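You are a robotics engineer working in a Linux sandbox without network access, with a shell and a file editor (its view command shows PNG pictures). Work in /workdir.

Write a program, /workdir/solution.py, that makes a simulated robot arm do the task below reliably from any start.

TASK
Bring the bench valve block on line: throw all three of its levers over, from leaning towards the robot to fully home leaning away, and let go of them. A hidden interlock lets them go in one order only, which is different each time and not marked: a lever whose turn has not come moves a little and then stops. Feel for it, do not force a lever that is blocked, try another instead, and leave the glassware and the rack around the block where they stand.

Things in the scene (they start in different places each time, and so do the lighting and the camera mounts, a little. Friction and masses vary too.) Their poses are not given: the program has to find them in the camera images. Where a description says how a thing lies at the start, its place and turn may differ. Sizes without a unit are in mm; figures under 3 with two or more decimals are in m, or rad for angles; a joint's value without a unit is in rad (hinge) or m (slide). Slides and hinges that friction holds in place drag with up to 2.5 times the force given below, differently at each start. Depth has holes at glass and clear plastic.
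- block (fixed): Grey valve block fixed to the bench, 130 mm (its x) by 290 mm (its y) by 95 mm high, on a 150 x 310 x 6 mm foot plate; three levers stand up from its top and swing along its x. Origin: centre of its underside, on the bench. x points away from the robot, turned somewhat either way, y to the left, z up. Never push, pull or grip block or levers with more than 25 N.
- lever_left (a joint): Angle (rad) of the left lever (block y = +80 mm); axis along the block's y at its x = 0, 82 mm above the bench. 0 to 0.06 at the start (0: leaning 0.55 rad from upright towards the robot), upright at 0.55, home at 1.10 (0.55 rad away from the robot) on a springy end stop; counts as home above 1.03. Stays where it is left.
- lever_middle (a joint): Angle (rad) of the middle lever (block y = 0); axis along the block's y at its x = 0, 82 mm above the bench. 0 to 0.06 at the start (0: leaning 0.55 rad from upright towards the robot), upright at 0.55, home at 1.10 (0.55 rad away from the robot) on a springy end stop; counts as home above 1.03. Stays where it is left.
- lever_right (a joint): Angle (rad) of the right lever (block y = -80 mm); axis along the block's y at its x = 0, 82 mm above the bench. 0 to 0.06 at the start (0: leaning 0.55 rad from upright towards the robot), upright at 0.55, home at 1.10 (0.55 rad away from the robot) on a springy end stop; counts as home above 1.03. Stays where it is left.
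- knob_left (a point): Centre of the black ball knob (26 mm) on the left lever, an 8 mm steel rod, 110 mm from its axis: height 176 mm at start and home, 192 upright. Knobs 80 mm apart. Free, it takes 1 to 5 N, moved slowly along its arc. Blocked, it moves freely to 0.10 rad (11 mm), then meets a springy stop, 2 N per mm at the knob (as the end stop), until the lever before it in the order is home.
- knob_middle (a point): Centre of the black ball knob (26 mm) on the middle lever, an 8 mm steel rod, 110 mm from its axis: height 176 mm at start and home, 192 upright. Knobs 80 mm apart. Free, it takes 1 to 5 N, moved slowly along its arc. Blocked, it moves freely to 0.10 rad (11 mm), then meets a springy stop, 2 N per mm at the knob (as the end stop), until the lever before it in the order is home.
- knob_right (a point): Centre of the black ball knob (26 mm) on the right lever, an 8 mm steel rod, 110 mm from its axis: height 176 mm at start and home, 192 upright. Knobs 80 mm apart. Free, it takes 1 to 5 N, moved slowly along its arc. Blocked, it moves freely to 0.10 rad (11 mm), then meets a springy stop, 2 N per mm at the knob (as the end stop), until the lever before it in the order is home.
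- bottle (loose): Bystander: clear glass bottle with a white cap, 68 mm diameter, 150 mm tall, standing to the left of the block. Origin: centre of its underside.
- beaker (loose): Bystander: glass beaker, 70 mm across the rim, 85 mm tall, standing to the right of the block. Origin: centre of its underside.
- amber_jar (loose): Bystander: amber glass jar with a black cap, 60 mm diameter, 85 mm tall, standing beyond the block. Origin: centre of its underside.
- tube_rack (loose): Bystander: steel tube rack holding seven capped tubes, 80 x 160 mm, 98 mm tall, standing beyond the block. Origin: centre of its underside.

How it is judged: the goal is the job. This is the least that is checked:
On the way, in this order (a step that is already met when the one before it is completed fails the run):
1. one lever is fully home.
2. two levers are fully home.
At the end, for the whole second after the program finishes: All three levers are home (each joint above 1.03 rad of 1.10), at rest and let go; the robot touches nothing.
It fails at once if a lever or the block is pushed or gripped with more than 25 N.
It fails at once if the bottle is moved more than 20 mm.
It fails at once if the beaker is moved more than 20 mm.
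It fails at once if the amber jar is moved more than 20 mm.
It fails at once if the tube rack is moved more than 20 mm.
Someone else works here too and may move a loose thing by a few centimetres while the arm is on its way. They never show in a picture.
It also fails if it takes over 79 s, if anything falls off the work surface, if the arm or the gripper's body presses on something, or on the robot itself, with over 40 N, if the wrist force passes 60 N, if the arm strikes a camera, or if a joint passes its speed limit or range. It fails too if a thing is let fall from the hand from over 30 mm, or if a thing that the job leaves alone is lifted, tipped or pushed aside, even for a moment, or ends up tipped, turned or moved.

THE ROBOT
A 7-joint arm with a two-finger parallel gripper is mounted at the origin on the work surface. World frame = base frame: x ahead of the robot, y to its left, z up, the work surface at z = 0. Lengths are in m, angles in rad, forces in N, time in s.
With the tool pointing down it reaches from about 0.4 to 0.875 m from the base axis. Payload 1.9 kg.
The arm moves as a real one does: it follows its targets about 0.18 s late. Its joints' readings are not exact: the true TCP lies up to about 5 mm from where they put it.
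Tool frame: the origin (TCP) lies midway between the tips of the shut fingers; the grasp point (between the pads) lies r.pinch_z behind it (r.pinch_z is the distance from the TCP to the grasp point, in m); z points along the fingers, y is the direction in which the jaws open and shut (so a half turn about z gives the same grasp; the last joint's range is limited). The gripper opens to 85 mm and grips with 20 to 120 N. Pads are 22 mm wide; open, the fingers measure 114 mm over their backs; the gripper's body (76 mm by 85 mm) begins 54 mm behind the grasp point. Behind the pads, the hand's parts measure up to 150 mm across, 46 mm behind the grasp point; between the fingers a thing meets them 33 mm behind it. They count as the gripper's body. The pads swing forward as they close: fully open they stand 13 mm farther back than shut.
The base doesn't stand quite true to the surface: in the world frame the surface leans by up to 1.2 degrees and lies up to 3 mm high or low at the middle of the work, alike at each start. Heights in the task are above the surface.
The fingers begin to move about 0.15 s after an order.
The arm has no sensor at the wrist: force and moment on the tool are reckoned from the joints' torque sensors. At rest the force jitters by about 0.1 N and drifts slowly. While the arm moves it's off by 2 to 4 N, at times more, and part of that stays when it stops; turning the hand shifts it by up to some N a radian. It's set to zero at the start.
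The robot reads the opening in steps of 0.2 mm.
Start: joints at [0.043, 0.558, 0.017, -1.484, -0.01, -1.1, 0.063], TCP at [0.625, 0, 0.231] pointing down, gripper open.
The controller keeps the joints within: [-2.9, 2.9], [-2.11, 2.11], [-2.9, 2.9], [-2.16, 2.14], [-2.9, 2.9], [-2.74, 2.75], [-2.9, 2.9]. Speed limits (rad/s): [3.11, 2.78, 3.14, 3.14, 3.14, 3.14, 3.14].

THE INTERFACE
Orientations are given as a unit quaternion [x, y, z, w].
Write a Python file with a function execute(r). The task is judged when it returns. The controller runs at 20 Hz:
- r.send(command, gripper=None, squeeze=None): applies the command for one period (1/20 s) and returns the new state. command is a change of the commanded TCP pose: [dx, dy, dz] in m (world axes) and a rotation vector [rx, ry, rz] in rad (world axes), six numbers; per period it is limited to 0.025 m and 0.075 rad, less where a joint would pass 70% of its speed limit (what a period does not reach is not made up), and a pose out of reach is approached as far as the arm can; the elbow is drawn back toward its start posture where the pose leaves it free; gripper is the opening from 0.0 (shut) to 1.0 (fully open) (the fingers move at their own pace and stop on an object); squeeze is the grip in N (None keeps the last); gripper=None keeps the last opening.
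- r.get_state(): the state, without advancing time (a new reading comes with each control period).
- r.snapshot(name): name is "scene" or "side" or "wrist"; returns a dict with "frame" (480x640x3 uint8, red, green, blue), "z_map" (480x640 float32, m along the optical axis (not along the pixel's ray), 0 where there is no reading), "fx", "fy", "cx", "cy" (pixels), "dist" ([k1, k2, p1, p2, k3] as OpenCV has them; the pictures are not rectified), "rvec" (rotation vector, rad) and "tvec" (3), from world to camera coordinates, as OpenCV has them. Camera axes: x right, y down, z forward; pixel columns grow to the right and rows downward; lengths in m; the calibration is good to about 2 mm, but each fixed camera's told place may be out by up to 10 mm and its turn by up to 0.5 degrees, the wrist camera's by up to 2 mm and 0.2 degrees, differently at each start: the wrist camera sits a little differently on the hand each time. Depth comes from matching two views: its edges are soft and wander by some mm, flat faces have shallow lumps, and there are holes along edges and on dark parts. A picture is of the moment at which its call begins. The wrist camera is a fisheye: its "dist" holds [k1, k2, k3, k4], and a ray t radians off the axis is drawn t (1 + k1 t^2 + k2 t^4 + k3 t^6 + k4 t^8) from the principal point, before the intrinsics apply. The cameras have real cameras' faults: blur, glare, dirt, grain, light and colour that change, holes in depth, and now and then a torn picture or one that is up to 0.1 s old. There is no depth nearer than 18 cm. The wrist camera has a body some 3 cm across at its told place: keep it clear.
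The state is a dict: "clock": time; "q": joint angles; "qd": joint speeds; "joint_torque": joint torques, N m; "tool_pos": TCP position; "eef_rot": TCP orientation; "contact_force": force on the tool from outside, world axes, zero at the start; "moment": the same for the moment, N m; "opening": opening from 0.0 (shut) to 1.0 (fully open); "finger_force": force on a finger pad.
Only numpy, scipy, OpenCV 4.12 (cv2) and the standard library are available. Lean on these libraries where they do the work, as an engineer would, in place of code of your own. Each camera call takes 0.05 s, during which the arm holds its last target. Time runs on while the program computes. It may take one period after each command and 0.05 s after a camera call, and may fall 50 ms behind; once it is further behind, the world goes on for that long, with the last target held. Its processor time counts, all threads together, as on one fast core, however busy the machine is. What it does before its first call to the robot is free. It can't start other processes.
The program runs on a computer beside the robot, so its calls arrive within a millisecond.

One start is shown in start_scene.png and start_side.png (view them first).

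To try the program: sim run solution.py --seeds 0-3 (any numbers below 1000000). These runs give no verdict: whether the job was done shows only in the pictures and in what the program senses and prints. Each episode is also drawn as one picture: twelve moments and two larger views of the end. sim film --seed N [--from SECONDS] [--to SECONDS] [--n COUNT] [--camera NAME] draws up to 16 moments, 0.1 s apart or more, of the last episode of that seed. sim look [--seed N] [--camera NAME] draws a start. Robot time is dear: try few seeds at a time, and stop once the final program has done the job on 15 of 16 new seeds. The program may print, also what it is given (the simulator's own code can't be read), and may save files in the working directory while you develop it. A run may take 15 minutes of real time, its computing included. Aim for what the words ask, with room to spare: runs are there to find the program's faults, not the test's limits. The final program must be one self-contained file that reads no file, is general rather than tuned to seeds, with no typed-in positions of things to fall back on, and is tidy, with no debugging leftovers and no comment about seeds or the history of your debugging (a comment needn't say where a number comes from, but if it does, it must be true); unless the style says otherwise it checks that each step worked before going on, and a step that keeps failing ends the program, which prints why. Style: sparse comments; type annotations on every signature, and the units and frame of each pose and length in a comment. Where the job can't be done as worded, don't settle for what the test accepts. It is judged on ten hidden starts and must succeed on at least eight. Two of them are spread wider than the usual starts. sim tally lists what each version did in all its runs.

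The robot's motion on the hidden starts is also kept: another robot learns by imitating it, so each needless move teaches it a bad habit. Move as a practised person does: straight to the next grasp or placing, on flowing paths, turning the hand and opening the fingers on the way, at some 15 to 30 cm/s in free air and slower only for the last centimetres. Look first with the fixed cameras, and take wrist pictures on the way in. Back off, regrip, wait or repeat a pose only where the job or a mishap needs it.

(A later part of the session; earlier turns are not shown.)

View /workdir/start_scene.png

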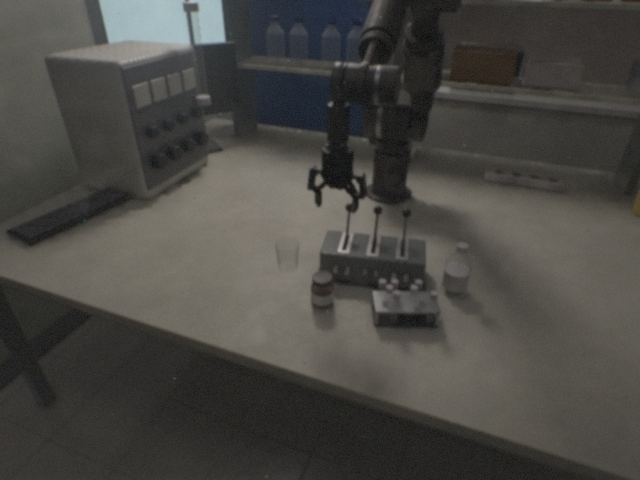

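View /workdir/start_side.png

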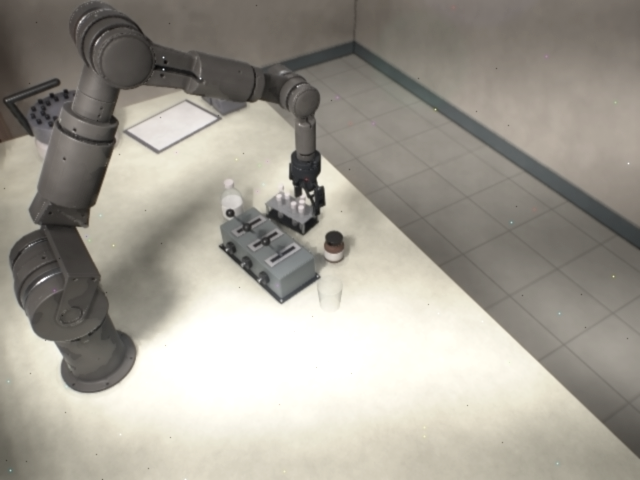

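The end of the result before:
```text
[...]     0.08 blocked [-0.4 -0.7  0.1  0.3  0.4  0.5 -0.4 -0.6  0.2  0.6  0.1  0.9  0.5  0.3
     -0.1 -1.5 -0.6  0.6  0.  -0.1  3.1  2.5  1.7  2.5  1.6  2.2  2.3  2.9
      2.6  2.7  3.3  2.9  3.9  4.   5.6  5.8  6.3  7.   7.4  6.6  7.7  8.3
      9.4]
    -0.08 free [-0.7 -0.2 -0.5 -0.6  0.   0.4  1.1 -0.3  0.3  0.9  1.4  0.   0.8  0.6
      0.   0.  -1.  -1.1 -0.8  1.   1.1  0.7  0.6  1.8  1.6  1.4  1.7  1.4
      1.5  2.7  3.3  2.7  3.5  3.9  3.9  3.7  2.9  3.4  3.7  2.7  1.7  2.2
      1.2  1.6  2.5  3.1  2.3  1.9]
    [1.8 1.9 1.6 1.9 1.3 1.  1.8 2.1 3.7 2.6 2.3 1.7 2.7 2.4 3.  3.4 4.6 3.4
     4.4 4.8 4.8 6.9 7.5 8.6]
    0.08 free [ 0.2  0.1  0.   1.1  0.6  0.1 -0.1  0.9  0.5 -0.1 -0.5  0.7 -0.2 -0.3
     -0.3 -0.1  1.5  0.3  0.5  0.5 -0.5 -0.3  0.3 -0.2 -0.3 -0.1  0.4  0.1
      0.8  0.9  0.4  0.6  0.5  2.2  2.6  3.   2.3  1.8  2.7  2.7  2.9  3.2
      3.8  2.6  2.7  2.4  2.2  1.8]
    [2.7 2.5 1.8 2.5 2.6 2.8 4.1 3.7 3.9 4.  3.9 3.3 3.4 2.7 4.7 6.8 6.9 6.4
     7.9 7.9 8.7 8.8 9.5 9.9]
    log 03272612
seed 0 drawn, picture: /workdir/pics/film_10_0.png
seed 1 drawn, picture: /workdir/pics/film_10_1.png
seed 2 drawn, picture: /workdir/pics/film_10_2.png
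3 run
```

```bash
cd /workdir; cat > lg.py <<'E'
import pickle,sys,numpy as np
from scipy.spatial.transform import Rotation as Ro
np.set_printoptions(precision=1,suppress=True,linewidth=200,formatter={'float':lambda x:'%6.1f'%x})
d=pickle.load(open(f'data/r{sys.argv[1]}.pkl','rb'))
o,A=[n[2] for n in d['notes'] if n[1]=='block'][0]
t=d['s0']['tool_pos'].copy();notes={n[0]:n[1:] for n in d['notes']}
for i,(c,s) in enumerate(d['log']):
    t=t+c[:3]
    if i in notes and int(sys.argv[2])<=i<int(sys.argv[3]): print(notes[i])
    rv=(Ro.from_matrix(A.T)*Ro.from_quat(s['eef_rot'])*Ro.from_matrix(np.diag([1,-1,-1]))).as_rotvec()
    if int(sys.argv[2])<=i<int(sys.argv[3]): print(i,(t-o)@A*1e3,(s['tool_pos']-o)@A*1e3,s['contact_force']@A,rv*1e3,round(s['opening']*85,1),round(s['finger_force'],1))
E
python3 lg.py 03280911 0 200; python3 lg.py 03273594 60 230
```

```text
0 [ -66.6 -182.1  230.1] [ -66.0 -183.8  231.0] [  -0.4    0.5   -0.3] [   3.3   11.7 -446.5] 84.9 0.0
1 [ -67.5 -179.2  230.1] [ -66.0 -183.8  231.0] [  -0.1    0.7   -0.2] [   3.3   11.6 -446.5] 84.9 0.0
2 [ -69.2 -173.6  230.1] [ -65.9 -183.9  231.3] [   0.9    0.5   -0.5] [   3.2   11.1 -446.0] 84.9 0.0
3 [ -71.7 -165.7  230.1] [ -65.8 -183.9  232.3] [   0.8    0.0    0.4] [   2.9    9.3 -440.8] 79.4 0.0
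4 [ -74.9 -155.6  230.0] [ -66.4 -182.5  232.8] [   1.9   -0.3    1.1] [   2.4    6.6 -430.7] 72.8 0.0
5 [ -78.8 -143.6  229.8] [ -68.5 -177.8  232.2] [   0.4   -1.0    0.4] [   3.2    6.4 -413.7] 66.0 0.0
6 [ -83.0 -131.5  229.4] [ -71.1 -170.0  231.5] [   1.0   -0.4   -0.5] [   4.5    7.0 -389.2] 58.8 0.0
7 [ -87.2 -119.5  228.5] [ -74.0 -160.6  231.4] [   2.1   -0.4   -1.2] [   4.2    6.7 -358.1] 51.4 0.0
8 [ -91.6 -107.8  226.7] [ -77.0 -149.9  231.4] [   2.1    0.6    0.2] [   4.2    5.2 -323.3] 43.7 0.0
9 [ -95.3  -98.2  223.6] [ -80.4 -138.5  231.4] [   0.4   -0.5   -1.0] [   3.9    3.4 -285.6] 35.9 0.0
10 [ -98.0  -91.4  219.4] [ -84.1 -126.9  231.0] [   1.5    1.1   -0.9] [   3.5    1.2 -246.1] 28.2 0.0
11 [ -99.9  -86.7  213.8] [ -87.7 -115.9  229.8] [   0.9    0.6   -0.1] [   3.0   -1.0 -205.8] 20.0 0.0
12 [-101.0  -83.4  206.2] [ -90.9 -106.3  227.7] [   1.2    0.8    1.1] [   2.5   -3.2 -166.2] 12.3 0.0
13 [-101.3  -81.3  195.7] [ -93.6  -98.5  224.4] [   2.1    1.9    1.7] [   1.9   -5.4 -129.0] 5.7 0.0
14 [-100.7  -80.3  183.3] [ -95.5  -92.6  219.4] [   1.6    2.5    1.2] [   1.1   -7.5  -95.6] 5.1 0.0
15 [ -99.8  -80.0  172.7] [ -96.5  -88.5  213.2] [   0.6    1.2    1.8] [   0.1  -10.8  -67.4] 5.1 0.0
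16 [ -98.9  -80.0  164.5] [ -96.8  -85.8  205.8] [   1.5    0.6    0.6] [  -1.1  -14.3  -45.2] 5.1 0.0
17 [ -98.2  -80.0  158.7] [ -96.7  -84.1  196.7] [   2.0    0.5   -0.3] [  -1.6  -15.7  -29.9] 5.1 0.0
18 [ -97.8  -80.0  155.4] [ -96.3  -82.6  187.0] [   1.9    1.3   -1.2] [  -1.1  -14.8  -19.5] 5.1 0.0
19 [ -97.6  -80.0  154.0] [ -95.8  -81.2  177.9] [   1.9    1.1    0.3] [   0.3  -12.8  -12.5] 5.1 0.0
20 [ -97.6  -80.0  154.0] [ -95.4  -79.9  170.4] [   2.3    0.8    0.2] [   1.5  -10.6   -7.2] 5.1 0.0
21 [ -97.6  -80.0  154.0] [ -95.1  -78.7  164.6] [   2.0    1.7    1.1] [   2.6   -8.3   -2.8] 5.1 0.0
22 [ -97.6  -80.0  154.0] [ -95.1  -78.0  160.7] [   1.7    0.8   -0.3] [   3.1   -6.1   -0.0] 5.1 0.0
23 [ -97.6  -80.0  154.0] [ -95.4  -78.3  158.5] [   1.9    0.4    0.7] [   2.3   -4.6    1.0] 5.1 0.0
24 [ -97.6  -80.0  154.0] [ -95.8  -79.1  157.5] [   2.0    1.1   -0.1] [   1.0   -3.8    1.2] 5.1 0.0
25 [ -97.6  -80.0  154.0] [ -96.1  -79.8  157.1] [   2.0    0.9    0.8] [  -0.4   -3.5    1.4] 5.1 0.0
('probe', -0.08)
26 [ -96.6  -80.0  154.0] [ -96.6  -80.7  156.7] [   3.0    1.0    0.2] [  -2.6   -2.7    2.4] 5.1 0.0
27 [ -95.6  -80.0  154.0] [ -96.8  -80.9  156.4] [   2.6    1.3    0.6] [  -3.2   -1.9    2.9] 5.1 0.0
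28 [ -94.6  -80.0  154.0] [ -97.1  -81.0  155.9] [   2.6    0.9    0.4] [  -3.5   -0.8    3.5] 5.1 0.0
29 [ -93.6  -80.0  154.0] [ -97.4  -80.9  155.2] [   1.8    1.0    0.4] [  -3.7    0.8    4.0] 5.1 0.0
30 [ -92.6  -80.0  154.0] [ -97.8  -80.8  154.3] [   1.5    1.8   -0.3] [  -3.8    2.6    4.6] 5.1 0.0
31 [ -91.6  -80.0  154.0] [ -98.1  -80.2  153.2] [   1.0    1.7   -0.5] [  -2.2    4.3    3.5] 5.1 0.0
32 [ -90.6  -80.0  154.0] [ -97.2  -79.9  152.7] [   1.9    0.2    0.0] [  -1.4    3.9    2.6] 5.1 0.0
33 [ -89.6  -80.0  154.0] [ -95.4  -80.0  153.0] [   2.4    1.1    0.7] [  -1.2    2.8    2.2] 5.1 0.0
34 [ -88.6  -80.0  154.0] [ -93.7  -80.1  153.4] [   2.3    1.2    1.5] [  -1.1    2.1    1.8] 5.1 0.0
35 [ -87.6  -80.0  154.0] [ -92.1  -80.1  153.8] [   2.3    1.1   -0.2] [  -0.9    1.3    1.4] 5.1 0.0
36 [ -86.6  -80.0  154.0] [ -90.7  -80.1  154.0] [   1.8    1.1   -1.1] [  -0.8    0.8    1.1] 5.1 0.0
37 [ -85.6  -80.0  154.0] [ -89.5  -80.2  154.2] [   1.3    1.4   -0.8] [  -0.7    0.5    0.9] 5.1 0.0
38 [ -84.6  -80.0  154.0] [ -88.3  -80.2  154.4] [   1.4    0.7   -1.3] [  -0.6    0.2    0.7] 5.1 0.0
39 [ -83.6  -80.0  154.0] [ -87.2  -80.2  154.5] [   2.9    1.7   -0.1] [  -0.5    0.1    0.6] 5.1 0.0
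40 [ -82.6  -80.0  154.0] [ -86.0  -80.2  154.6] [   1.7    2.1   -0.1] [  -0.4   -0.1    0.4] 5.1 0.0
41 [ -81.7  -80.0  154.0] [ -85.0  -80.2  154.7] [   2.4    1.6   -0.7] [  -0.4   -0.1    0.3] 5.1 0.0
42 [ -80.9  -80.0  154.5] [ -83.9  -80.2  154.7] [   2.7    2.0   -0.5] [  -0.3   -0.2    0.3] 5.1 0.0
43 [ -80.1  -80.0  155.1] [ -82.9  -80.2  154.8] [   2.3    2.1   -0.4] [  -0.3   -0.2    0.2] 5.1 0.0
44 [ -79.3  -80.0  155.7] [ -82.0  -80.1  154.9] [   1.2    2.1   -0.8] [  -0.2   -0.1    0.2] 5.1 0.0
45 [ -78.5  -80.0  156.3] [ -81.1  -80.1  155.2] [   1.7    1.7   -0.3] [  -0.1    0.0    0.1] 5.1 0.0
46 [ -77.7  -80.0  156.9] [ -80.2  -80.1  155.8] [   1.9    1.9   -1.0] [  -0.1    0.0    0.1] 5.1 0.0
47 [ -76.9  -80.0  157.5] [ -79.4  -80.2  156.4] [   1.9    1.5   -0.0] [  -0.1   -0.1    0.1] 5.1 0.0
48 [ -76.1  -80.0  158.1] [ -78.5  -80.2  157.0] [   1.7    1.9   -0.4] [  -0.2   -0.3    0.0] 5.1 0.0
49 [ -75.3  -80.0  158.7] [ -77.8  -80.2  157.7] [   0.7    1.6   -2.2] [  -0.1   -0.2    0.0] 5.1 0.6
50 [ -74.4  -80.0  159.2] [ -77.3  -80.1  158.2] [   0.7    2.5   -2.1] [   0.0    0.4   -0.1] 5.1 0.6
51 [ -73.6  -80.0  159.8] [ -76.5  -80.1  158.7] [   0.5    1.7   -1.2] [   0.0    0.5   -0.1] 5.1 0.6
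52 [ -72.8  -80.0  160.4] [ -75.6  -80.1  159.3] [  -0.2    2.3   -1.5] [   0.0    0.3   -0.1] 5.1 0.6
53 [ -72.0  -80.0  160.9] [ -74.7  -80.1  159.9] [  -0.5    2.1   -0.9] [   0.0    0.2   -0.1] 5.1 0.6
54 [ -71.1  -80.0  161.5] [ -73.8  -80.1  160.4] [   0.1    1.4   -1.4] [   0.0    0.0   -0.0] 5.1 0.6
55 [ -70.3  -80.0  162.0] [ -72.9  -80.1  161.0] [   1.4    1.5   -0.6] [   0.0   -0.0   -0.0] 5.1 0.6
56 [ -69.4  -80.0  162.5] [ -72.1  -80.1  161.6] [  -0.0    2.3   -1.3] [  -0.0   -0.1   -0.0] 5.1 0.7
57 [ -68.6  -80.0  163.0] [ -71.2  -80.1  162.1] [   1.3    2.4   -1.6] [   0.0   -0.0   -0.0] 5.1 0.7
58 [ -67.7  -80.0  163.6] [ -70.4  -80.1  162.6] [   0.6    1.4   -1.2] [   0.0   -0.0   -0.0] 5.1 0.8
59 [ -66.9  -80.0  164.1] [ -69.6  -80.1  163.2] [   0.9    1.2   -2.5] [   0.1    0.2   -0.0] 5.1 1.0
60 [ -66.0  -80.0  164.6] [ -68.9  -80.1  163.6] [  -1.0    1.3   -2.1] [   0.1    0.4   -0.0] 5.1 1.2
61 [ -65.2  -80.0  165.1] [ -68.2  -80.1  164.1] [  -1.4    2.1   -2.8] [   0.2    0.7   -0.0] 5.1 1.3
62 [ -64.3  -80.0  165.5] [ -67.4  -80.1  164.6] [  -1.9    2.0   -2.3] [   0.2    0.9    0.0] 5.1 1.5
63 [ -63.4  -80.0  166.0] [ -66.6  -80.1  165.0] [  -1.6    2.2   -2.9] [   0.2    1.1    0.0] 5.1 1.7
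64 [ -62.5  -80.0  166.5] [ -65.8  -80.1  165.5] [  -0.9    2.0   -4.9] [   0.3    1.3    0.1] 5.1 1.9
65 [ -61.7  -80.0  167.0] [ -65.0  -80.1  165.9] [  -0.5    2.4   -5.3] [   0.3    1.4    0.2] 5.1 2.2
66 [ -60.8  -80.0  167.4] [ -64.2  -80.1  166.4] [  -1.7    1.8   -5.3] [   0.4    1.6    0.3] 5.1 2.5
67 [ -59.9  -80.0  167.9] [ -63.4  -80.1  166.8] [  -3.5    1.9   -5.4] [   0.4    1.7    0.4] 5.1 2.8
68 [ -59.0  -80.0  168.3] [ -62.6  -80.0  167.3] [  -4.0    2.2   -6.9] [   0.4    1.9    0.5] 5.1 3.0
69 [ -58.1  -80.0  168.8] [ -61.9  -80.0  167.7] [  -3.9    2.6   -7.2] [   0.5    2.3    0.7] 5.1 3.3
70 [ -57.2  -80.0  169.2] [ -61.2  -80.0  168.1] [  -4.3    3.5   -7.9] [   0.6    2.7    0.8] 5.1 3.4
71 [ -56.3  -80.0  169.6] [ -60.5  -80.0  168.4] [  -5.2    2.8   -8.1] [   0.7    3.2    0.9] 5.1 3.6
72 [ -55.4  -80.0  170.1] [ -59.8  -80.0  168.8] [  -5.9    2.6   -6.5] [   0.8    3.7    1.0] 5.1 3.8
73 [ -54.5  -80.0  170.5] [ -59.1  -80.0  169.1] [  -5.9    2.2   -7.0] [   0.9    4.1    1.2] 5.1 4.1
('throw', -0.08)
74 [ -52.5  -80.0  171.3] [ -58.4  -80.0  169.4] [  -7.3    2.4   -8.6] [   1.0    4.7    1.3] 5.1 4.4
75 [ -49.1  -80.0  172.7] [ -57.7  -80.0  169.8] [  -7.5    2.7   -8.8] [   1.1    5.2    1.5] 5.1 4.4
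76 [ -45.4  -80.0  174.1] [ -56.6  -80.0  170.4] [  -7.6    2.9  -10.7] [   1.2    5.9    1.9] 5.1 4.9
77 [ -41.7  -80.0  175.4] [ -55.2  -80.0  171.2] [  -9.6    3.6  -10.1] [   1.5    7.1    1.4] 5.1 5.7
78 [ -37.9  -80.0  176.5] [ -53.2  -80.2  172.2] [ -11.6    3.8  -11.8] [   1.8    8.4    0.5] 5.1 6.3
79 [ -34.1  -80.0  177.5] [ -50.9  -80.3  173.1] [ -13.7    7.4  -12.8] [   2.2   10.2   -0.6] 5.1 7.5
80 [ -34.1  -80.0  177.5] [ -48.5  -80.4  173.9] [ -15.3   10.1  -12.7] [   2.8   12.3   -1.8] 5.1 8.5
81 [ -34.1  -80.0  177.5] [ -46.2  -80.5  174.6] [ -19.3   13.4  -11.3] [   3.3   14.6   -2.7] 5.1 10.3
82 [ -34.1  -80.0  177.5] [ -44.6  -80.5  174.9] [ -21.6   12.8   -6.5] [   3.7   16.7   -3.2] 5.1 12.0
83 [ -34.1  -80.0  177.5] [ -43.6  -80.5  175.1] [ -23.5   11.7   -4.8] [   4.0   18.1   -3.5] 5.1 12.8
84 [ -34.1  -80.0  177.5] [ -43.0  -80.4  175.4] [ -23.3   10.6   -5.7] [   4.1   18.5   -3.5] 5.1 12.9
85 [ -34.1  -80.0  177.5] [ -42.6  -80.4  175.5] [ -22.9   11.0   -8.2] [   4.0   18.5   -3.3] 5.1 12.7
86 [ -34.1  -80.0  177.5] [ -42.4  -80.3  175.6] [ -23.1   10.0   -9.0] [   4.0   18.4   -3.2] 5.1 12.6
87 [ -34.1  -80.0  177.5] [ -42.2  -80.3  175.7] [ -23.5    9.1   -9.0] [   4.0   18.4   -3.0] 5.1 12.6
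60 [ -69.4   80.0  162.5] [ -72.1   80.2  161.6] [  -1.7    1.3   -3.0] [   0.3    0.0   -0.3] 5.1 1.2
61 [ -68.6   80.0  163.0] [ -71.3   80.2  162.2] [  -1.8    0.9   -3.1] [   0.2   -0.0   -0.3] 5.1 1.4
62 [ -67.7   80.0  163.6] [ -70.5   80.1  162.8] [  -3.0    0.8   -3.5] [   0.2    0.1   -0.3] 5.1 1.6
63 [ -66.9   80.0  164.1] [ -69.8   80.1  163.3] [  -3.4    0.9   -3.8] [   0.1    0.3   -0.3] 5.1 1.7
64 [ -66.0   80.0  164.6] [ -69.1   80.0  163.7] [  -4.7    2.0   -3.7] [  -0.1    0.6   -0.3] 5.1 2.1
65 [ -65.2   80.0  165.1] [ -68.4   80.0  164.0] [  -5.4    2.1   -4.3] [  -0.3    1.1   -0.2] 5.1 2.4
66 [ -64.3   80.0  165.6] [ -67.6   80.0  164.4] [  -5.1    1.4   -5.1] [  -0.5    1.5   -0.2] 5.1 2.7
67 [ -63.4   80.0  166.0] [ -66.9   80.0  164.8] [  -4.9    1.5   -6.2] [  -0.6    1.9   -0.2] 5.1 2.9
68 [ -62.5   80.0  166.5] [ -66.3   80.0  165.2] [  -5.3    1.9   -6.8] [  -0.7    2.3   -0.2] 5.1 3.0
69 [ -61.7   80.0  167.0] [ -65.5   80.1  165.6] [  -5.9    2.2   -8.4] [  -0.7    2.5   -0.2] 5.1 3.2
70 [ -60.8   80.0  167.4] [ -64.9   80.0  166.0] [  -5.7    1.5   -8.0] [  -0.8    3.0   -0.2] 5.1 3.3
71 [ -59.9   80.0  167.9] [ -64.2   80.0  166.4] [  -6.2    1.0   -7.5] [  -0.9    3.4   -0.2] 5.1 3.5
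72 [ -59.0   80.0  168.3] [ -63.5   80.0  166.8] [  -6.6    1.7   -8.8] [  -1.0    3.8   -0.2] 5.1 3.8
73 [ -58.1   80.0  168.8] [ -62.9   80.0  167.1] [  -8.2    1.9   -9.5] [  -1.1    4.4   -0.3] 5.1 4.1
74 [ -57.2   80.0  169.2] [ -62.1   80.0  167.5] [  -8.4    2.5   -8.9] [  -1.3    4.7   -0.2] 5.1 4.1
('leave', 0.08)
75 [ -58.6   80.0  168.8] [ -61.4   80.0  167.9] [  -8.9    3.1  -10.3] [  -1.3    5.0   -0.2] 5.1 4.4
76 [ -61.6   80.0  168.0] [ -60.8   80.0  168.2] [  -8.9    2.9  -10.6] [  -1.3    5.4   -0.4] 5.1 4.7
77 [ -67.1   79.9  166.5] [ -60.7   80.0  168.2] [  -8.7    2.8  -10.1] [  -1.3    5.5   -0.3] 5.1 4.7
78 [ -74.8   79.7  164.4] [ -60.7   80.0  168.2] [  -8.8    2.7  -10.2] [  -1.4    5.5   -0.3] 5.1 4.7
79 [ -84.6   78.9  161.7] [ -60.9   80.1  168.0] [  -3.6    1.4   -4.5] [  -1.3    5.0   -1.1] 5.1 3.0
80 [ -93.7   76.6  159.3] [ -63.1   80.5  166.5] [  -1.5   -2.3    0.4] [  -0.6    2.8   -2.0] 5.1 2.6
81 [-100.3   73.0  157.5] [ -68.3   80.8  164.3] [   2.8   -0.9   -2.1] [  -0.2    1.0   -0.0] 5.1 0.0
82 [-105.3   67.6  156.3] [ -75.5   80.9  162.1] [   1.9    0.6   -1.4] [   0.5   -0.1    3.2] 5.1 0.0
83 [-109.2   59.8  155.3] [ -83.2   79.1  160.3] [   2.0    0.4   -1.1] [  -0.2   -0.1    6.5] 5.1 0.0
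84 [-111.9   49.2  154.6] [ -89.8   75.7  158.9] [   1.5    0.0   -0.5] [  -1.1   -0.8    8.6] 5.1 0.0
85 [-112.9   36.7  154.2] [ -95.1   70.5  157.8] [   1.1    1.3   -1.0] [  -1.9   -1.8    8.7] 5.1 0.0
86 [-112.3   24.4  154.0] [ -99.8   64.0  156.9] [   0.8    1.5   -0.2] [  -3.1   -2.6   13.9] 5.1 0.0
87 [-110.4   14.2  154.0] [-103.2   55.7  156.3] [   1.0    0.9   -1.0] [  -4.3   -3.2   19.2] 5.1 0.0
88 [-107.3    6.6  154.0] [-105.0   45.8  155.9] [   0.6    1.1    0.5] [  -4.3   -3.2   21.0] 5.1 0.0
89 [-103.6    2.1  154.0] [-105.2   35.2  155.8] [   1.4   -0.3   -1.4] [  -4.2   -3.2   20.5] 5.1 0.0
90 [ -99.7    0.2  154.0] [-103.9   25.4  156.0] [   0.5    0.1   -0.6] [  -4.3   -3.6   19.1] 5.1 0.0
91 [ -97.6   -0.0  154.0] [-101.5   17.3  156.1] [   1.3   -1.1   -1.0] [  -4.4   -4.0   17.3] 5.1 0.0
('probe', 0.0)
92 [ -96.6   -0.0  154.0] [ -98.7   11.5  156.1] [   1.3   -0.2   -1.0] [  -3.6   -4.2   14.7] 5.1 0.0
93 [ -95.6   -0.0  154.0] [ -96.8    7.5  156.0] [   1.6   -0.2   -1.5] [  -2.3   -4.1   11.1] 5.1 0.0
94 [ -94.6   -0.0  154.0] [ -95.6    4.6  156.0] [   0.9   -0.5   -1.1] [  -1.5   -3.7    8.2] 5.1 0.0
95 [ -93.6   -0.0  154.0] [ -94.9    2.9  156.1] [   2.1    0.3   -0.0] [  -0.8   -3.5    6.4] 5.1 0.0
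96 [ -92.6   -0.0  154.0] [ -94.5    1.8  156.0] [   1.1   -0.1    0.0] [  -0.3   -3.3    5.3] 5.1 0.0
97 [ -91.6   -0.0  154.0] [ -94.3    1.1  155.8] [   1.0   -0.5    0.0] [  -0.2   -2.7    4.6] 5.1 0.0
98 [ -90.6   -0.0  154.0] [ -94.3    0.5  155.2] [   0.9   -0.7    0.3] [  -0.5   -1.6    4.0] 5.1 0.0
99 [ -89.6   -0.0  154.0] [ -94.3   -0.1  154.5] [   1.4   -0.7   -0.3] [  -1.1   -0.1    3.5] 5.1 0.0
100 [ -88.6   -0.0  154.0] [ -93.9   -0.6  153.9] [   1.6    0.9   -1.0] [  -1.5    0.8    2.9] 5.1 0.0
101 [ -87.6   -0.0  154.0] [ -92.6   -0.6  153.9] [   0.8    0.6   -0.5] [  -1.4    0.6    2.4] 5.1 0.0
102 [ -86.6   -0.0  154.0] [ -91.1   -0.4  154.1] [   1.5    0.2   -0.8] [  -1.3    0.4    1.9] 5.1 0.0
103 [ -85.6   -0.0  154.0] [ -89.6   -0.4  154.3] [   1.6   -0.5   -0.1] [  -1.0   -0.0    1.3] 5.1 0.0
104 [ -84.6   -0.0  154.0] [ -88.3   -0.4  154.4] [   1.6    0.1   -1.2] [  -0.9   -0.3    0.8] 5.1 0.0
105 [ -83.6   -0.0  154.0] [ -87.1   -0.5  154.6] [   1.4    0.6   -0.5] [  -0.9   -0.4    0.2] 5.1 0.0
106 [ -82.6   -0.0  154.0] [ -85.9   -0.7  154.7] [   0.5    0.5   -0.3] [  -0.9   -0.6   -0.3] 5.1 0.0
107 [ -81.7   -0.0  154.0] [ -84.7   -0.8  154.8] [   0.8   -0.2   -0.7] [  -0.9   -0.7   -0.8] 5.1 0.0
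108 [ -80.9   -0.0  154.5] [ -83.6   -1.0  154.8] [   1.8   -0.5   -1.5] [  -1.0   -0.8   -1.3] 5.1 0.0
109 [ -80.1   -0.0  155.1] [ -82.5   -1.1  154.9] [   1.9    0.5   -0.0] [  -1.1   -0.8   -1.9] 5.1 0.0
110 [ -79.3   -0.0  155.8] [ -81.6   -1.3  155.1] [   0.7    0.6   -1.0] [  -1.2   -0.7   -2.4] 5.1 0.0
111 [ -78.5   -0.0  156.4] [ -80.7   -1.4  155.5] [  -0.4    1.7   -2.2] [  -1.2   -0.5   -2.8] 5.1 0.8
112 [ -77.7   -0.0  156.9] [ -80.2   -1.5  155.9] [  -0.2    1.1   -1.6] [  -1.4    0.2   -3.1] 5.1 0.8
113 [ -76.9   -0.0  157.5] [ -79.3   -1.5  156.5] [   0.3    1.4   -2.2] [  -1.2    0.0   -3.4] 5.1 0.8
114 [ -76.1   -0.0  158.1] [ -78.4   -1.5  157.1] [  -0.3    2.3   -2.1] [  -1.0   -0.2   -3.8] 5.1 0.8
115 [ -75.3   -0.0  158.7] [ -77.6   -1.5  157.8] [  -0.9    1.7   -2.1] [  -0.8   -0.4   -4.2] 5.1 0.8
116 [ -74.4   -0.0  159.3] [ -76.8   -1.4  158.4] [  -0.7    1.3   -3.3] [  -0.4   -0.4   -4.3] 5.1 0.7
117 [ -73.6   -0.0  159.8] [ -76.2   -1.1  158.9] [   0.0   -0.4   -2.4] [  -0.1    0.1   -4.0] 5.1 0.8
118 [ -72.8   -0.0  160.4] [ -75.5   -0.8  159.4] [   0.8   -1.5   -2.1] [   0.3    0.5   -3.8] 5.1 0.9
119 [ -72.0   -0.0  160.9] [ -74.8   -0.6  160.0] [  -0.1   -2.2   -2.4] [   0.7    0.5   -3.8] 5.1 1.0
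120 [ -71.1   -0.0  161.5] [ -74.0   -0.4  160.6] [  -0.6   -1.5   -2.0] [   1.1    0.5   -3.7] 5.1 1.0
121 [ -70.3   -0.0  162.0] [ -73.2   -0.1  161.2] [  -0.2   -1.5   -1.2] [   1.4    0.5   -3.7] 5.1 1.1
122 [ -69.4   -0.0  162.5] [ -72.5   -0.0  161.6] [  -0.3   -2.8   -0.7] [   1.5    1.0   -3.8] 5.1 1.3
123 [ -68.6   -0.0  163.0] [ -71.8    0.0  162.0] [  -1.2   -3.3   -0.3] [   1.5    1.5   -3.9] 5.1 1.4
124 [ -67.7   -0.0  163.6] [ -71.0    0.1  162.4] [  -1.6   -4.2    0.2] [   1.6    1.7   -4.0] 5.1 1.5
125 [ -66.9   -0.0  164.1] [ -70.2    0.3  162.9] [  -1.7   -3.8   -0.4] [   1.9    1.7   -4.0] 5.1 1.4
126 [ -66.0   -0.0  164.6] [ -69.3    0.5  163.5] [  -1.1   -3.6   -0.1] [   2.3    1.5   -4.0] 5.1 1.3
127 [ -65.2   -0.0  165.1] [ -68.2    0.4  164.1] [  -1.1   -2.3   -0.6] [   1.6    0.9   -2.7] 5.1 1.3
128 [ -64.3   -0.0  165.6] [ -67.1    0.4  164.7] [  -0.9   -1.3   -1.4] [   1.3    0.3   -1.9] 5.1 1.2
129 [ -63.4   -0.0  166.0] [ -66.2    0.4  165.2] [  -1.4   -2.1   -1.5] [   1.1    0.1   -1.4] 5.1 1.1
130 [ -62.5   -0.0  166.5] [ -65.2    0.4  165.7] [  -2.2   -2.2   -2.1] [   1.0   -0.1   -1.1] 5.1 1.0
131 [ -61.7   -0.0  167.0] [ -64.3    0.4  166.2] [  -1.2   -1.4   -2.7] [   0.9   -0.2   -0.8] 5.1 1.0
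132 [ -60.8   -0.0  167.4] [ -63.4    0.4  166.7] [  -0.9   -1.3   -0.5] [   0.8   -0.3   -0.6] 5.1 0.9
133 [ -59.9   -0.0  167.9] [ -62.5    0.4  167.2] [  -1.1   -1.8   -1.4] [   0.7   -0.4   -0.4] 5.1 0.9
134 [ -59.0   -0.0  168.3] [ -61.6    0.4  167.7] [  -1.3   -1.4   -2.8] [   0.6   -0.4   -0.3] 5.1 0.9
135 [ -58.1   -0.0  168.8] [ -60.7    0.4  168.2] [  -0.7   -1.6   -2.5] [   0.6   -0.5   -0.2] 5.1 0.8
136 [ -57.2   -0.0  169.2] [ -59.8    0.4  168.6] [  -1.4   -0.4   -2.1] [   0.6   -0.5   -0.1] 5.1 0.8
137 [ -56.3   -0.0  169.6] [ -58.9    0.4  169.1] [  -0.8   -0.6   -1.5] [   0.5   -0.5   -0.0] 5.1 0.8
138 [ -55.4   -0.0  170.1] [ -58.0    0.4  169.5] [  -0.4    1.3   -2.5] [   0.5   -0.5    0.0] 5.1 0.8
139 [ -54.5   -0.0  170.5] [ -57.1    0.4  170.0] [   0.5    0.2   -3.8] [   0.5   -0.5    0.1] 5.1 0.8
('throw', 0.0)
140 [ -52.5   -0.0  171.3] [ -56.2    0.4  170.4] [   0.7   -0.6   -3.1] [   0.4   -0.5    0.1] 5.1 0.8
141 [ -49.1   -0.0  172.7] [ -55.3    0.4  170.9] [   0.1   -0.4   -2.8] [   0.3   -0.4    0.1] 5.1 0.8
142 [ -45.4   -0.0  174.1] [ -54.1    0.3  171.5] [   0.0   -0.2   -2.5] [   0.2   -0.2    0.3] 5.1 0.8
143 [ -41.7   -0.0  175.4] [ -52.1    0.3  172.4] [   0.6   -0.7   -3.9] [   0.1   -0.1    0.5] 5.1 0.8
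144 [ -37.9   -0.0  176.5] [ -49.3    0.3  173.6] [  -0.2    1.5   -1.5] [   0.1   -0.2    0.6] 5.1 0.8
145 [ -34.1   -0.0  177.5] [ -45.9    0.3  174.8] [  -0.9    1.3   -2.4] [   0.2   -0.5    0.5] 5.1 0.8
146 [ -30.2   -0.0  178.4] [ -42.3    0.3  176.0] [   0.6    1.1   -2.9] [   0.2   -0.6    0.3] 5.1 0.8
147 [ -26.3   -0.0  179.1] [ -38.6    0.3  177.0] [   0.1    0.6   -2.2] [   0.2   -0.6    0.2] 5.1 0.9
148 [ -22.4   -0.0  179.7] [ -34.9    0.3  178.0] [  -0.4    1.3   -2.9] [   0.2   -0.5    0.0] 5.1 0.9
149 [ -18.5   -0.0  180.2] [ -31.1    0.2  178.8] [   0.0    1.0   -2.4] [   0.1   -0.4   -0.0] 5.1 0.9
150 [ -14.6   -0.0  180.5] [ -27.2    0.2  179.5] [  -0.8    0.6   -2.4] [   0.1   -0.3   -0.1] 5.1 0.9
151 [ -10.7   -0.0  180.5] [ -23.6    0.1  180.1] [  -1.0    1.3   -2.9] [  -0.0    0.2   -0.2] 5.1 1.5
152 [  -6.7   -0.0  180.1] [ -19.9    0.1  180.5] [  -2.0    1.7   -3.5] [  -0.1    0.7   -0.3] 5.1 1.6
153 [  -2.8   -0.0  179.5] [ -16.0    0.1  180.8] [  -3.2    0.5   -3.4] [  -0.1    0.7   -0.2] 5.1 1.6
154 [   1.1   -0.0  178.8] [ -12.1    0.1  180.8] [  -2.9    1.3   -3.0] [  -0.1    0.5   -0.1] 5.1 1.8
155 [   4.9   -0.0  178.0] [  -8.1    0.2  180.6] [  -2.0    2.3   -2.7] [  -0.1    0.3   -0.1] 5.1 1.8
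156 [   8.8   -0.0  177.1] [  -4.0    0.2  180.3] [  -2.0    2.1   -1.8] [  -0.1   -0.0   -0.0] 5.1 1.7
157 [  12.5   -0.0  176.0] [   0.3    0.2  179.9] [  -1.0    0.9   -1.0] [   0.0   -0.9    0.1] 5.1 1.2
158 [  16.3   -0.0  174.7] [   4.3    0.2  179.2] [  -1.2    1.0    0.6] [   0.1   -1.3    0.1] 5.1 1.1
159 [  19.8   -0.0  173.4] [   8.2    0.2  178.4] [  -1.4    0.3    1.5] [   0.1   -1.5    0.0] 5.1 1.0
160 [  21.8   -0.0  172.6] [  12.1    0.2  177.4] [  -1.0    1.1    2.0] [   0.1   -1.7    0.0] 5.1 1.0
161 [  22.7   -0.0  172.2] [  15.7    0.1  176.3] [   0.0    0.1    1.1] [  -0.1   -1.6   -0.1] 5.1 0.9
162 [  23.6   -0.0  171.8] [  18.6   -0.1  175.0] [  -1.6    0.8    1.5] [  -0.3   -1.2   -0.3] 5.1 0.9
163 [  24.6   -0.0  171.4] [  20.7   -0.3  173.8] [  -0.2    0.9    1.8] [  -0.6   -0.5   -0.6] 5.1 0.9
164 [  25.5   -0.0  171.0] [  22.2   -0.4  173.0] [   0.3    1.2    1.3] [  -0.7   -0.1   -0.6] 5.1 0.8
165 [  26.4   -0.0  170.6] [  23.4   -0.4  172.6] [  -0.7    1.0    1.2] [  -0.7   -0.0   -0.6] 5.1 0.8
166 [  27.3   -0.0  170.1] [  24.4   -0.3  172.3] [  -0.1   -0.6   -0.3] [  -0.6   -0.1   -0.5] 5.1 1.0
167 [  28.2   -0.0  169.7] [  25.3   -0.3  172.1] [  -1.2   -0.8    0.1] [  -0.5   -0.1   -0.3] 5.1 1.1
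168 [  29.1   -0.0  169.2] [  26.2   -0.2  171.8] [  -1.6   -0.9   -0.1] [  -0.5   -0.1   -0.2] 5.1 1.2
169 [  30.0   -0.0  168.8] [  27.1   -0.2  171.4] [  -0.8   -0.3   -0.9] [  -0.4   -0.3   -0.1] 5.1 1.2
170 [  30.9   -0.0  168.3] [  28.1   -0.2  171.0] [  -0.6   -0.8   -0.5] [  -0.4   -0.4   -0.1] 5.1 1.2
171 [  31.8   -0.0  167.8] [  29.1   -0.2  170.5] [  -1.1   -0.8    0.4] [  -0.4   -0.5   -0.1] 5.1 1.1
172 [  32.7   -0.0  167.3] [  30.1   -0.2  170.0] [  -0.8   -1.5    0.0] [  -0.4   -0.6   -0.0] 5.1 1.1
173 [  33.6   -0.0  166.8] [  31.1   -0.1  169.6] [  -1.2   -2.6    0.9] [  -0.4   -0.7   -0.1] 5.1 1.0
174 [  34.5   -0.0  166.3] [  32.0   -0.1  169.1] [  -0.8   -2.5    1.6] [  -0.3   -0.8   -0.1] 5.1 1.0
175 [  35.3   -0.0  165.7] [  32.9   -0.1  168.6] [  -1.4   -3.0    0.9] [  -0.3   -0.8   -0.1] 5.1 1.1
176 [  36.2   -0.0  165.2] [  33.8   -0.1  168.1] [  -1.8   -2.6    2.4] [  -0.3   -0.8   -0.1] 5.1 1.5
177 [  37.0   -0.0  164.6] [  34.6   -0.1  167.6] [  -2.5   -1.5    3.9] [  -0.2   -0.6   -0.2] 5.1 1.9
178 [  37.9   -0.0  164.1] [  35.4   -0.1  167.0] [  -2.7   -2.2    5.7] [  -0.2   -0.4   -0.2] 5.1 2.4
179 [  38.7   -0.0  163.5] [  35.9   -0.1  166.5] [  -3.7   -2.0    6.3] [  -0.3    0.3   -0.1] 5.1 2.6
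180 [  39.5   -0.0  162.9] [  36.6   -0.1  165.9] [  -4.0   -1.6    7.0] [  -0.4    0.7   -0.1] 5.1 2.9
181 [  40.4   -0.0  162.3] [  37.4   -0.1  165.4] [  -3.4   -0.9    6.7] [  -0.5    0.9   -0.1] 5.1 3.0
182 [  41.2   -0.0  161.7] [  38.1   -0.1  164.8] [  -4.9   -1.3    6.9] [  -0.5    1.1   -0.1] 5.1 3.3
183 [  42.0   -0.0  161.1] [  38.9   -0.1  164.3] [  -6.4   -1.6    7.9] [  -0.5    1.3   -0.1] 5.1 3.8
184 [  42.8   -0.0  160.5] [  39.6   -0.1  163.7] [  -5.9   -0.8    7.6] [  -0.6    1.5   -0.2] 5.1 4.2
185 [  43.6   -0.0  159.9] [  40.3   -0.1  163.1] [  -7.5   -2.6    9.5] [  -0.6    1.8   -0.3] 5.1 4.4
('leave', 0.0)
186 [  41.2   -0.0  159.8] [  41.0   -0.1  162.5] [  -8.1   -2.3   10.6] [  -0.6    2.1   -0.4] 5.1 4.7
187 [  38.8   -0.0  159.7] [  41.4   -0.1  161.9] [  -7.3   -2.8   10.6] [  -0.8    2.7   -0.4] 5.1 4.8
188 [  33.6   -0.0  159.5] [  41.3   -0.1  161.5] [  -5.8   -3.0    7.8] [  -1.0    3.3   -0.2] 5.1 4.1
189 [  25.9   -0.0  159.2] [  41.4   -0.1  161.5] [  -6.0   -3.9    8.0] [  -1.0    3.2   -0.2] 5.1 4.1
190 [  16.0   -0.0  158.8] [  41.1   -0.2  161.1] [  -2.1   -1.2    7.1] [  -0.6    2.2   -0.2] 5.1 3.0
191 [   4.1    0.1  158.4] [  38.4   -0.3  159.7] [   1.1   -0.3    3.2] [  -0.1    0.7    0.3] 5.1 1.3
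192 [  -8.3    0.2  157.9] [  32.4    0.2  158.2] [   2.9   -0.2    0.5] [   0.0    0.4    1.8] 5.1 0.0
193 [ -20.6    0.5  157.4] [  23.8    1.0  157.3] [   2.8   -0.3   -0.9] [  -0.4    1.0    4.6] 5.1 0.0
194 [ -33.0    1.0  157.0] [  13.6    1.2  157.0] [   1.6   -0.2   -1.4] [  -1.8    0.8    7.0] 5.1 0.0
195 [ -45.3    1.8  156.5] [   2.8    1.1  157.1] [   1.5    1.5    0.2] [  -3.4   -0.3    8.8] 5.1 0.0
196 [ -57.6    3.1  156.1] [  -8.6    1.1  157.3] [   2.7    0.2    1.6] [  -4.6   -1.6   10.1] 5.1 0.0
197 [ -69.8    5.2  155.6] [ -20.6    1.9  157.3] [   2.4    0.3    0.6] [  -4.0   -2.1    9.7] 5.1 0.0
198 [ -81.7    8.6  155.2] [ -32.7    3.0  157.2] [   1.0   -0.9   -1.9] [  -3.8   -2.5    9.7] 5.1 0.0
199 [ -91.8   13.3  154.8] [ -44.8    4.6  157.0] [   1.9   -0.5   -0.5] [  -3.8   -2.7    9.5] 5.1 0.0
200 [ -99.4   19.0  154.5] [ -56.8    6.8  156.7] [   2.1    0.0    0.3] [  -3.8   -2.8    9.3] 5.1 0.0
201 [-105.1   26.0  154.3] [ -68.2   10.0  156.5] [   1.1   -1.3   -0.2] [  -3.7   -2.9    9.3] 5.1 0.0
202 [-109.1   34.6  154.2] [ -78.2   14.4  156.4] [   1.8    0.6   -0.0] [  -3.5   -3.1    9.5] 5.1 0.0
203 [-111.4   45.0  154.0] [ -86.5   19.9  156.4] [   0.5    0.6   -0.8] [  -3.3   -3.4    9.7] 5.1 0.0
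204 [-111.7   56.5  154.0] [ -93.0   26.6  156.4] [   0.6   -1.1   -0.2] [  -3.0   -3.6    9.7] 5.1 0.0
205 [-110.1   66.4  154.0] [ -97.9   34.7  156.3] [   1.9    0.7    0.5] [  -2.6   -3.7    8.9] 5.1 0.0
206 [-107.1   73.6  154.0] [-102.3   42.4  156.2] [   1.6   -0.4    0.4] [  -2.5   -3.3    7.2] 5.1 0.0
207 [-103.4   78.0  154.0] [-104.9   50.1  155.8] [   0.8   -0.2   -0.3] [  -2.2   -3.7    5.2] 5.1 0.0
208 [ -99.7   79.7  154.0] [-104.7   57.8  155.9] [   0.6    0.5    0.9] [  -1.9   -4.3    3.0] 5.1 0.0
209 [ -97.6   80.0  154.0] [-102.8   64.8  155.9] [   0.6   -0.2   -0.5] [  -1.7   -4.3    1.5] 5.1 0.0
('probe', 0.08)
210 [ -96.6   80.0  154.0] [-100.5   70.5  155.5] [   1.9    0.9   -0.4] [  -1.4   -3.8    1.4] 5.1 0.0
211 [ -95.6   80.0  154.0] [ -98.4   74.3  154.8] [   1.0    1.3    0.1] [  -1.7   -2.7    1.3] 5.1 0.0
212 [ -94.6   80.0  154.0] [ -96.8   76.2  154.2] [   1.8    0.6   -1.2] [  -2.3   -1.5    1.0] 5.1 0.0
213 [ -93.6   80.0  154.0] [ -95.8   77.3  154.0] [   1.8    0.4   -1.9] [  -2.7   -0.8    1.0] 5.1 0.0
214 [ -92.6   80.0  154.0] [ -94.9   78.0  154.2] [   1.7    0.4   -1.9] [  -2.8   -0.8    1.1] 5.1 0.0
215 [ -91.6   80.0  154.0] [ -94.0   78.7  154.6] [   1.7   -0.2   -0.9] [  -2.4   -1.2    1.3] 5.1 0.0
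216 [ -90.6   80.0  154.0] [ -93.3   79.4  154.9] [   1.0   -1.1   -1.3] [  -2.0   -1.7    1.5] 5.1 0.0
217 [ -89.6   80.0  154.0] [ -92.5   80.1  155.2] [   0.8   -0.8   -1.1] [  -1.6   -2.1    1.8] 5.1 0.0
218 [ -88.6   80.0  154.0] [ -91.9   80.8  155.3] [   0.7   -0.3   -1.6] [  -1.4   -2.2    3.4] 5.1 0.0
219 [ -87.6   80.0  154.0] [ -91.2   81.3  155.3] [   0.3   -0.6   -1.0] [  -1.4   -2.2    4.9] 5.1 0.0
220 [ -86.6   80.0  154.0] [ -90.3   81.5  155.3] [  -0.0   -0.5   -0.9] [  -1.5   -2.0    5.5] 5.1 0.0
221 [ -85.6   80.0  154.0] [ -89.4   81.6  155.1] [  -0.5    0.3   -1.2] [  -0.7   -1.3    4.3] 5.1 0.0
222 [ -84.6   80.0  154.0] [ -88.4   81.4  155.0] [   0.8    0.1   -0.6] [  -0.5   -0.9    3.3] 5.1 0.0
223 [ -83.6   80.0  154.0] [ -87.2   81.1  155.0] [   1.4    0.1   -1.0] [  -0.5   -0.8    2.6] 5.1 0.0
224 [ -82.6   80.0  154.0] [ -86.1   80.8  154.9] [   0.9    0.2   -0.8] [  -0.5   -0.7    1.9] 5.1 0.0
225 [ -81.7   80.0  154.0] [ -84.9   80.6  154.9] [   1.0    0.9   -0.6] [  -0.4   -0.6    1.3] 5.1 0.0
226 [ -80.9   80.0  154.5] [ -83.8   80.4  154.9] [   0.8    0.4    0.3] [  -0.4   -0.6    0.9] 5.1 0.0
227 [ -80.1   80.0  155.1] [ -82.8   80.2  154.9] [   1.2    0.2    0.1] [  -0.3   -0.5    0.5] 5.1 0.0
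228 [ -79.3   80.0  155.8] [ -81.8   80.1  155.1] [   1.8    0.4   -0.5] [  -0.4   -0.3    0.2] 5.1 0.0
229 [ -78.5   80.0  156.4] [ -81.0   80.0  155.4] [   1.9   -0.2   -0.5] [  -0.4   -0.2    0.0] 5.1 0.0
```

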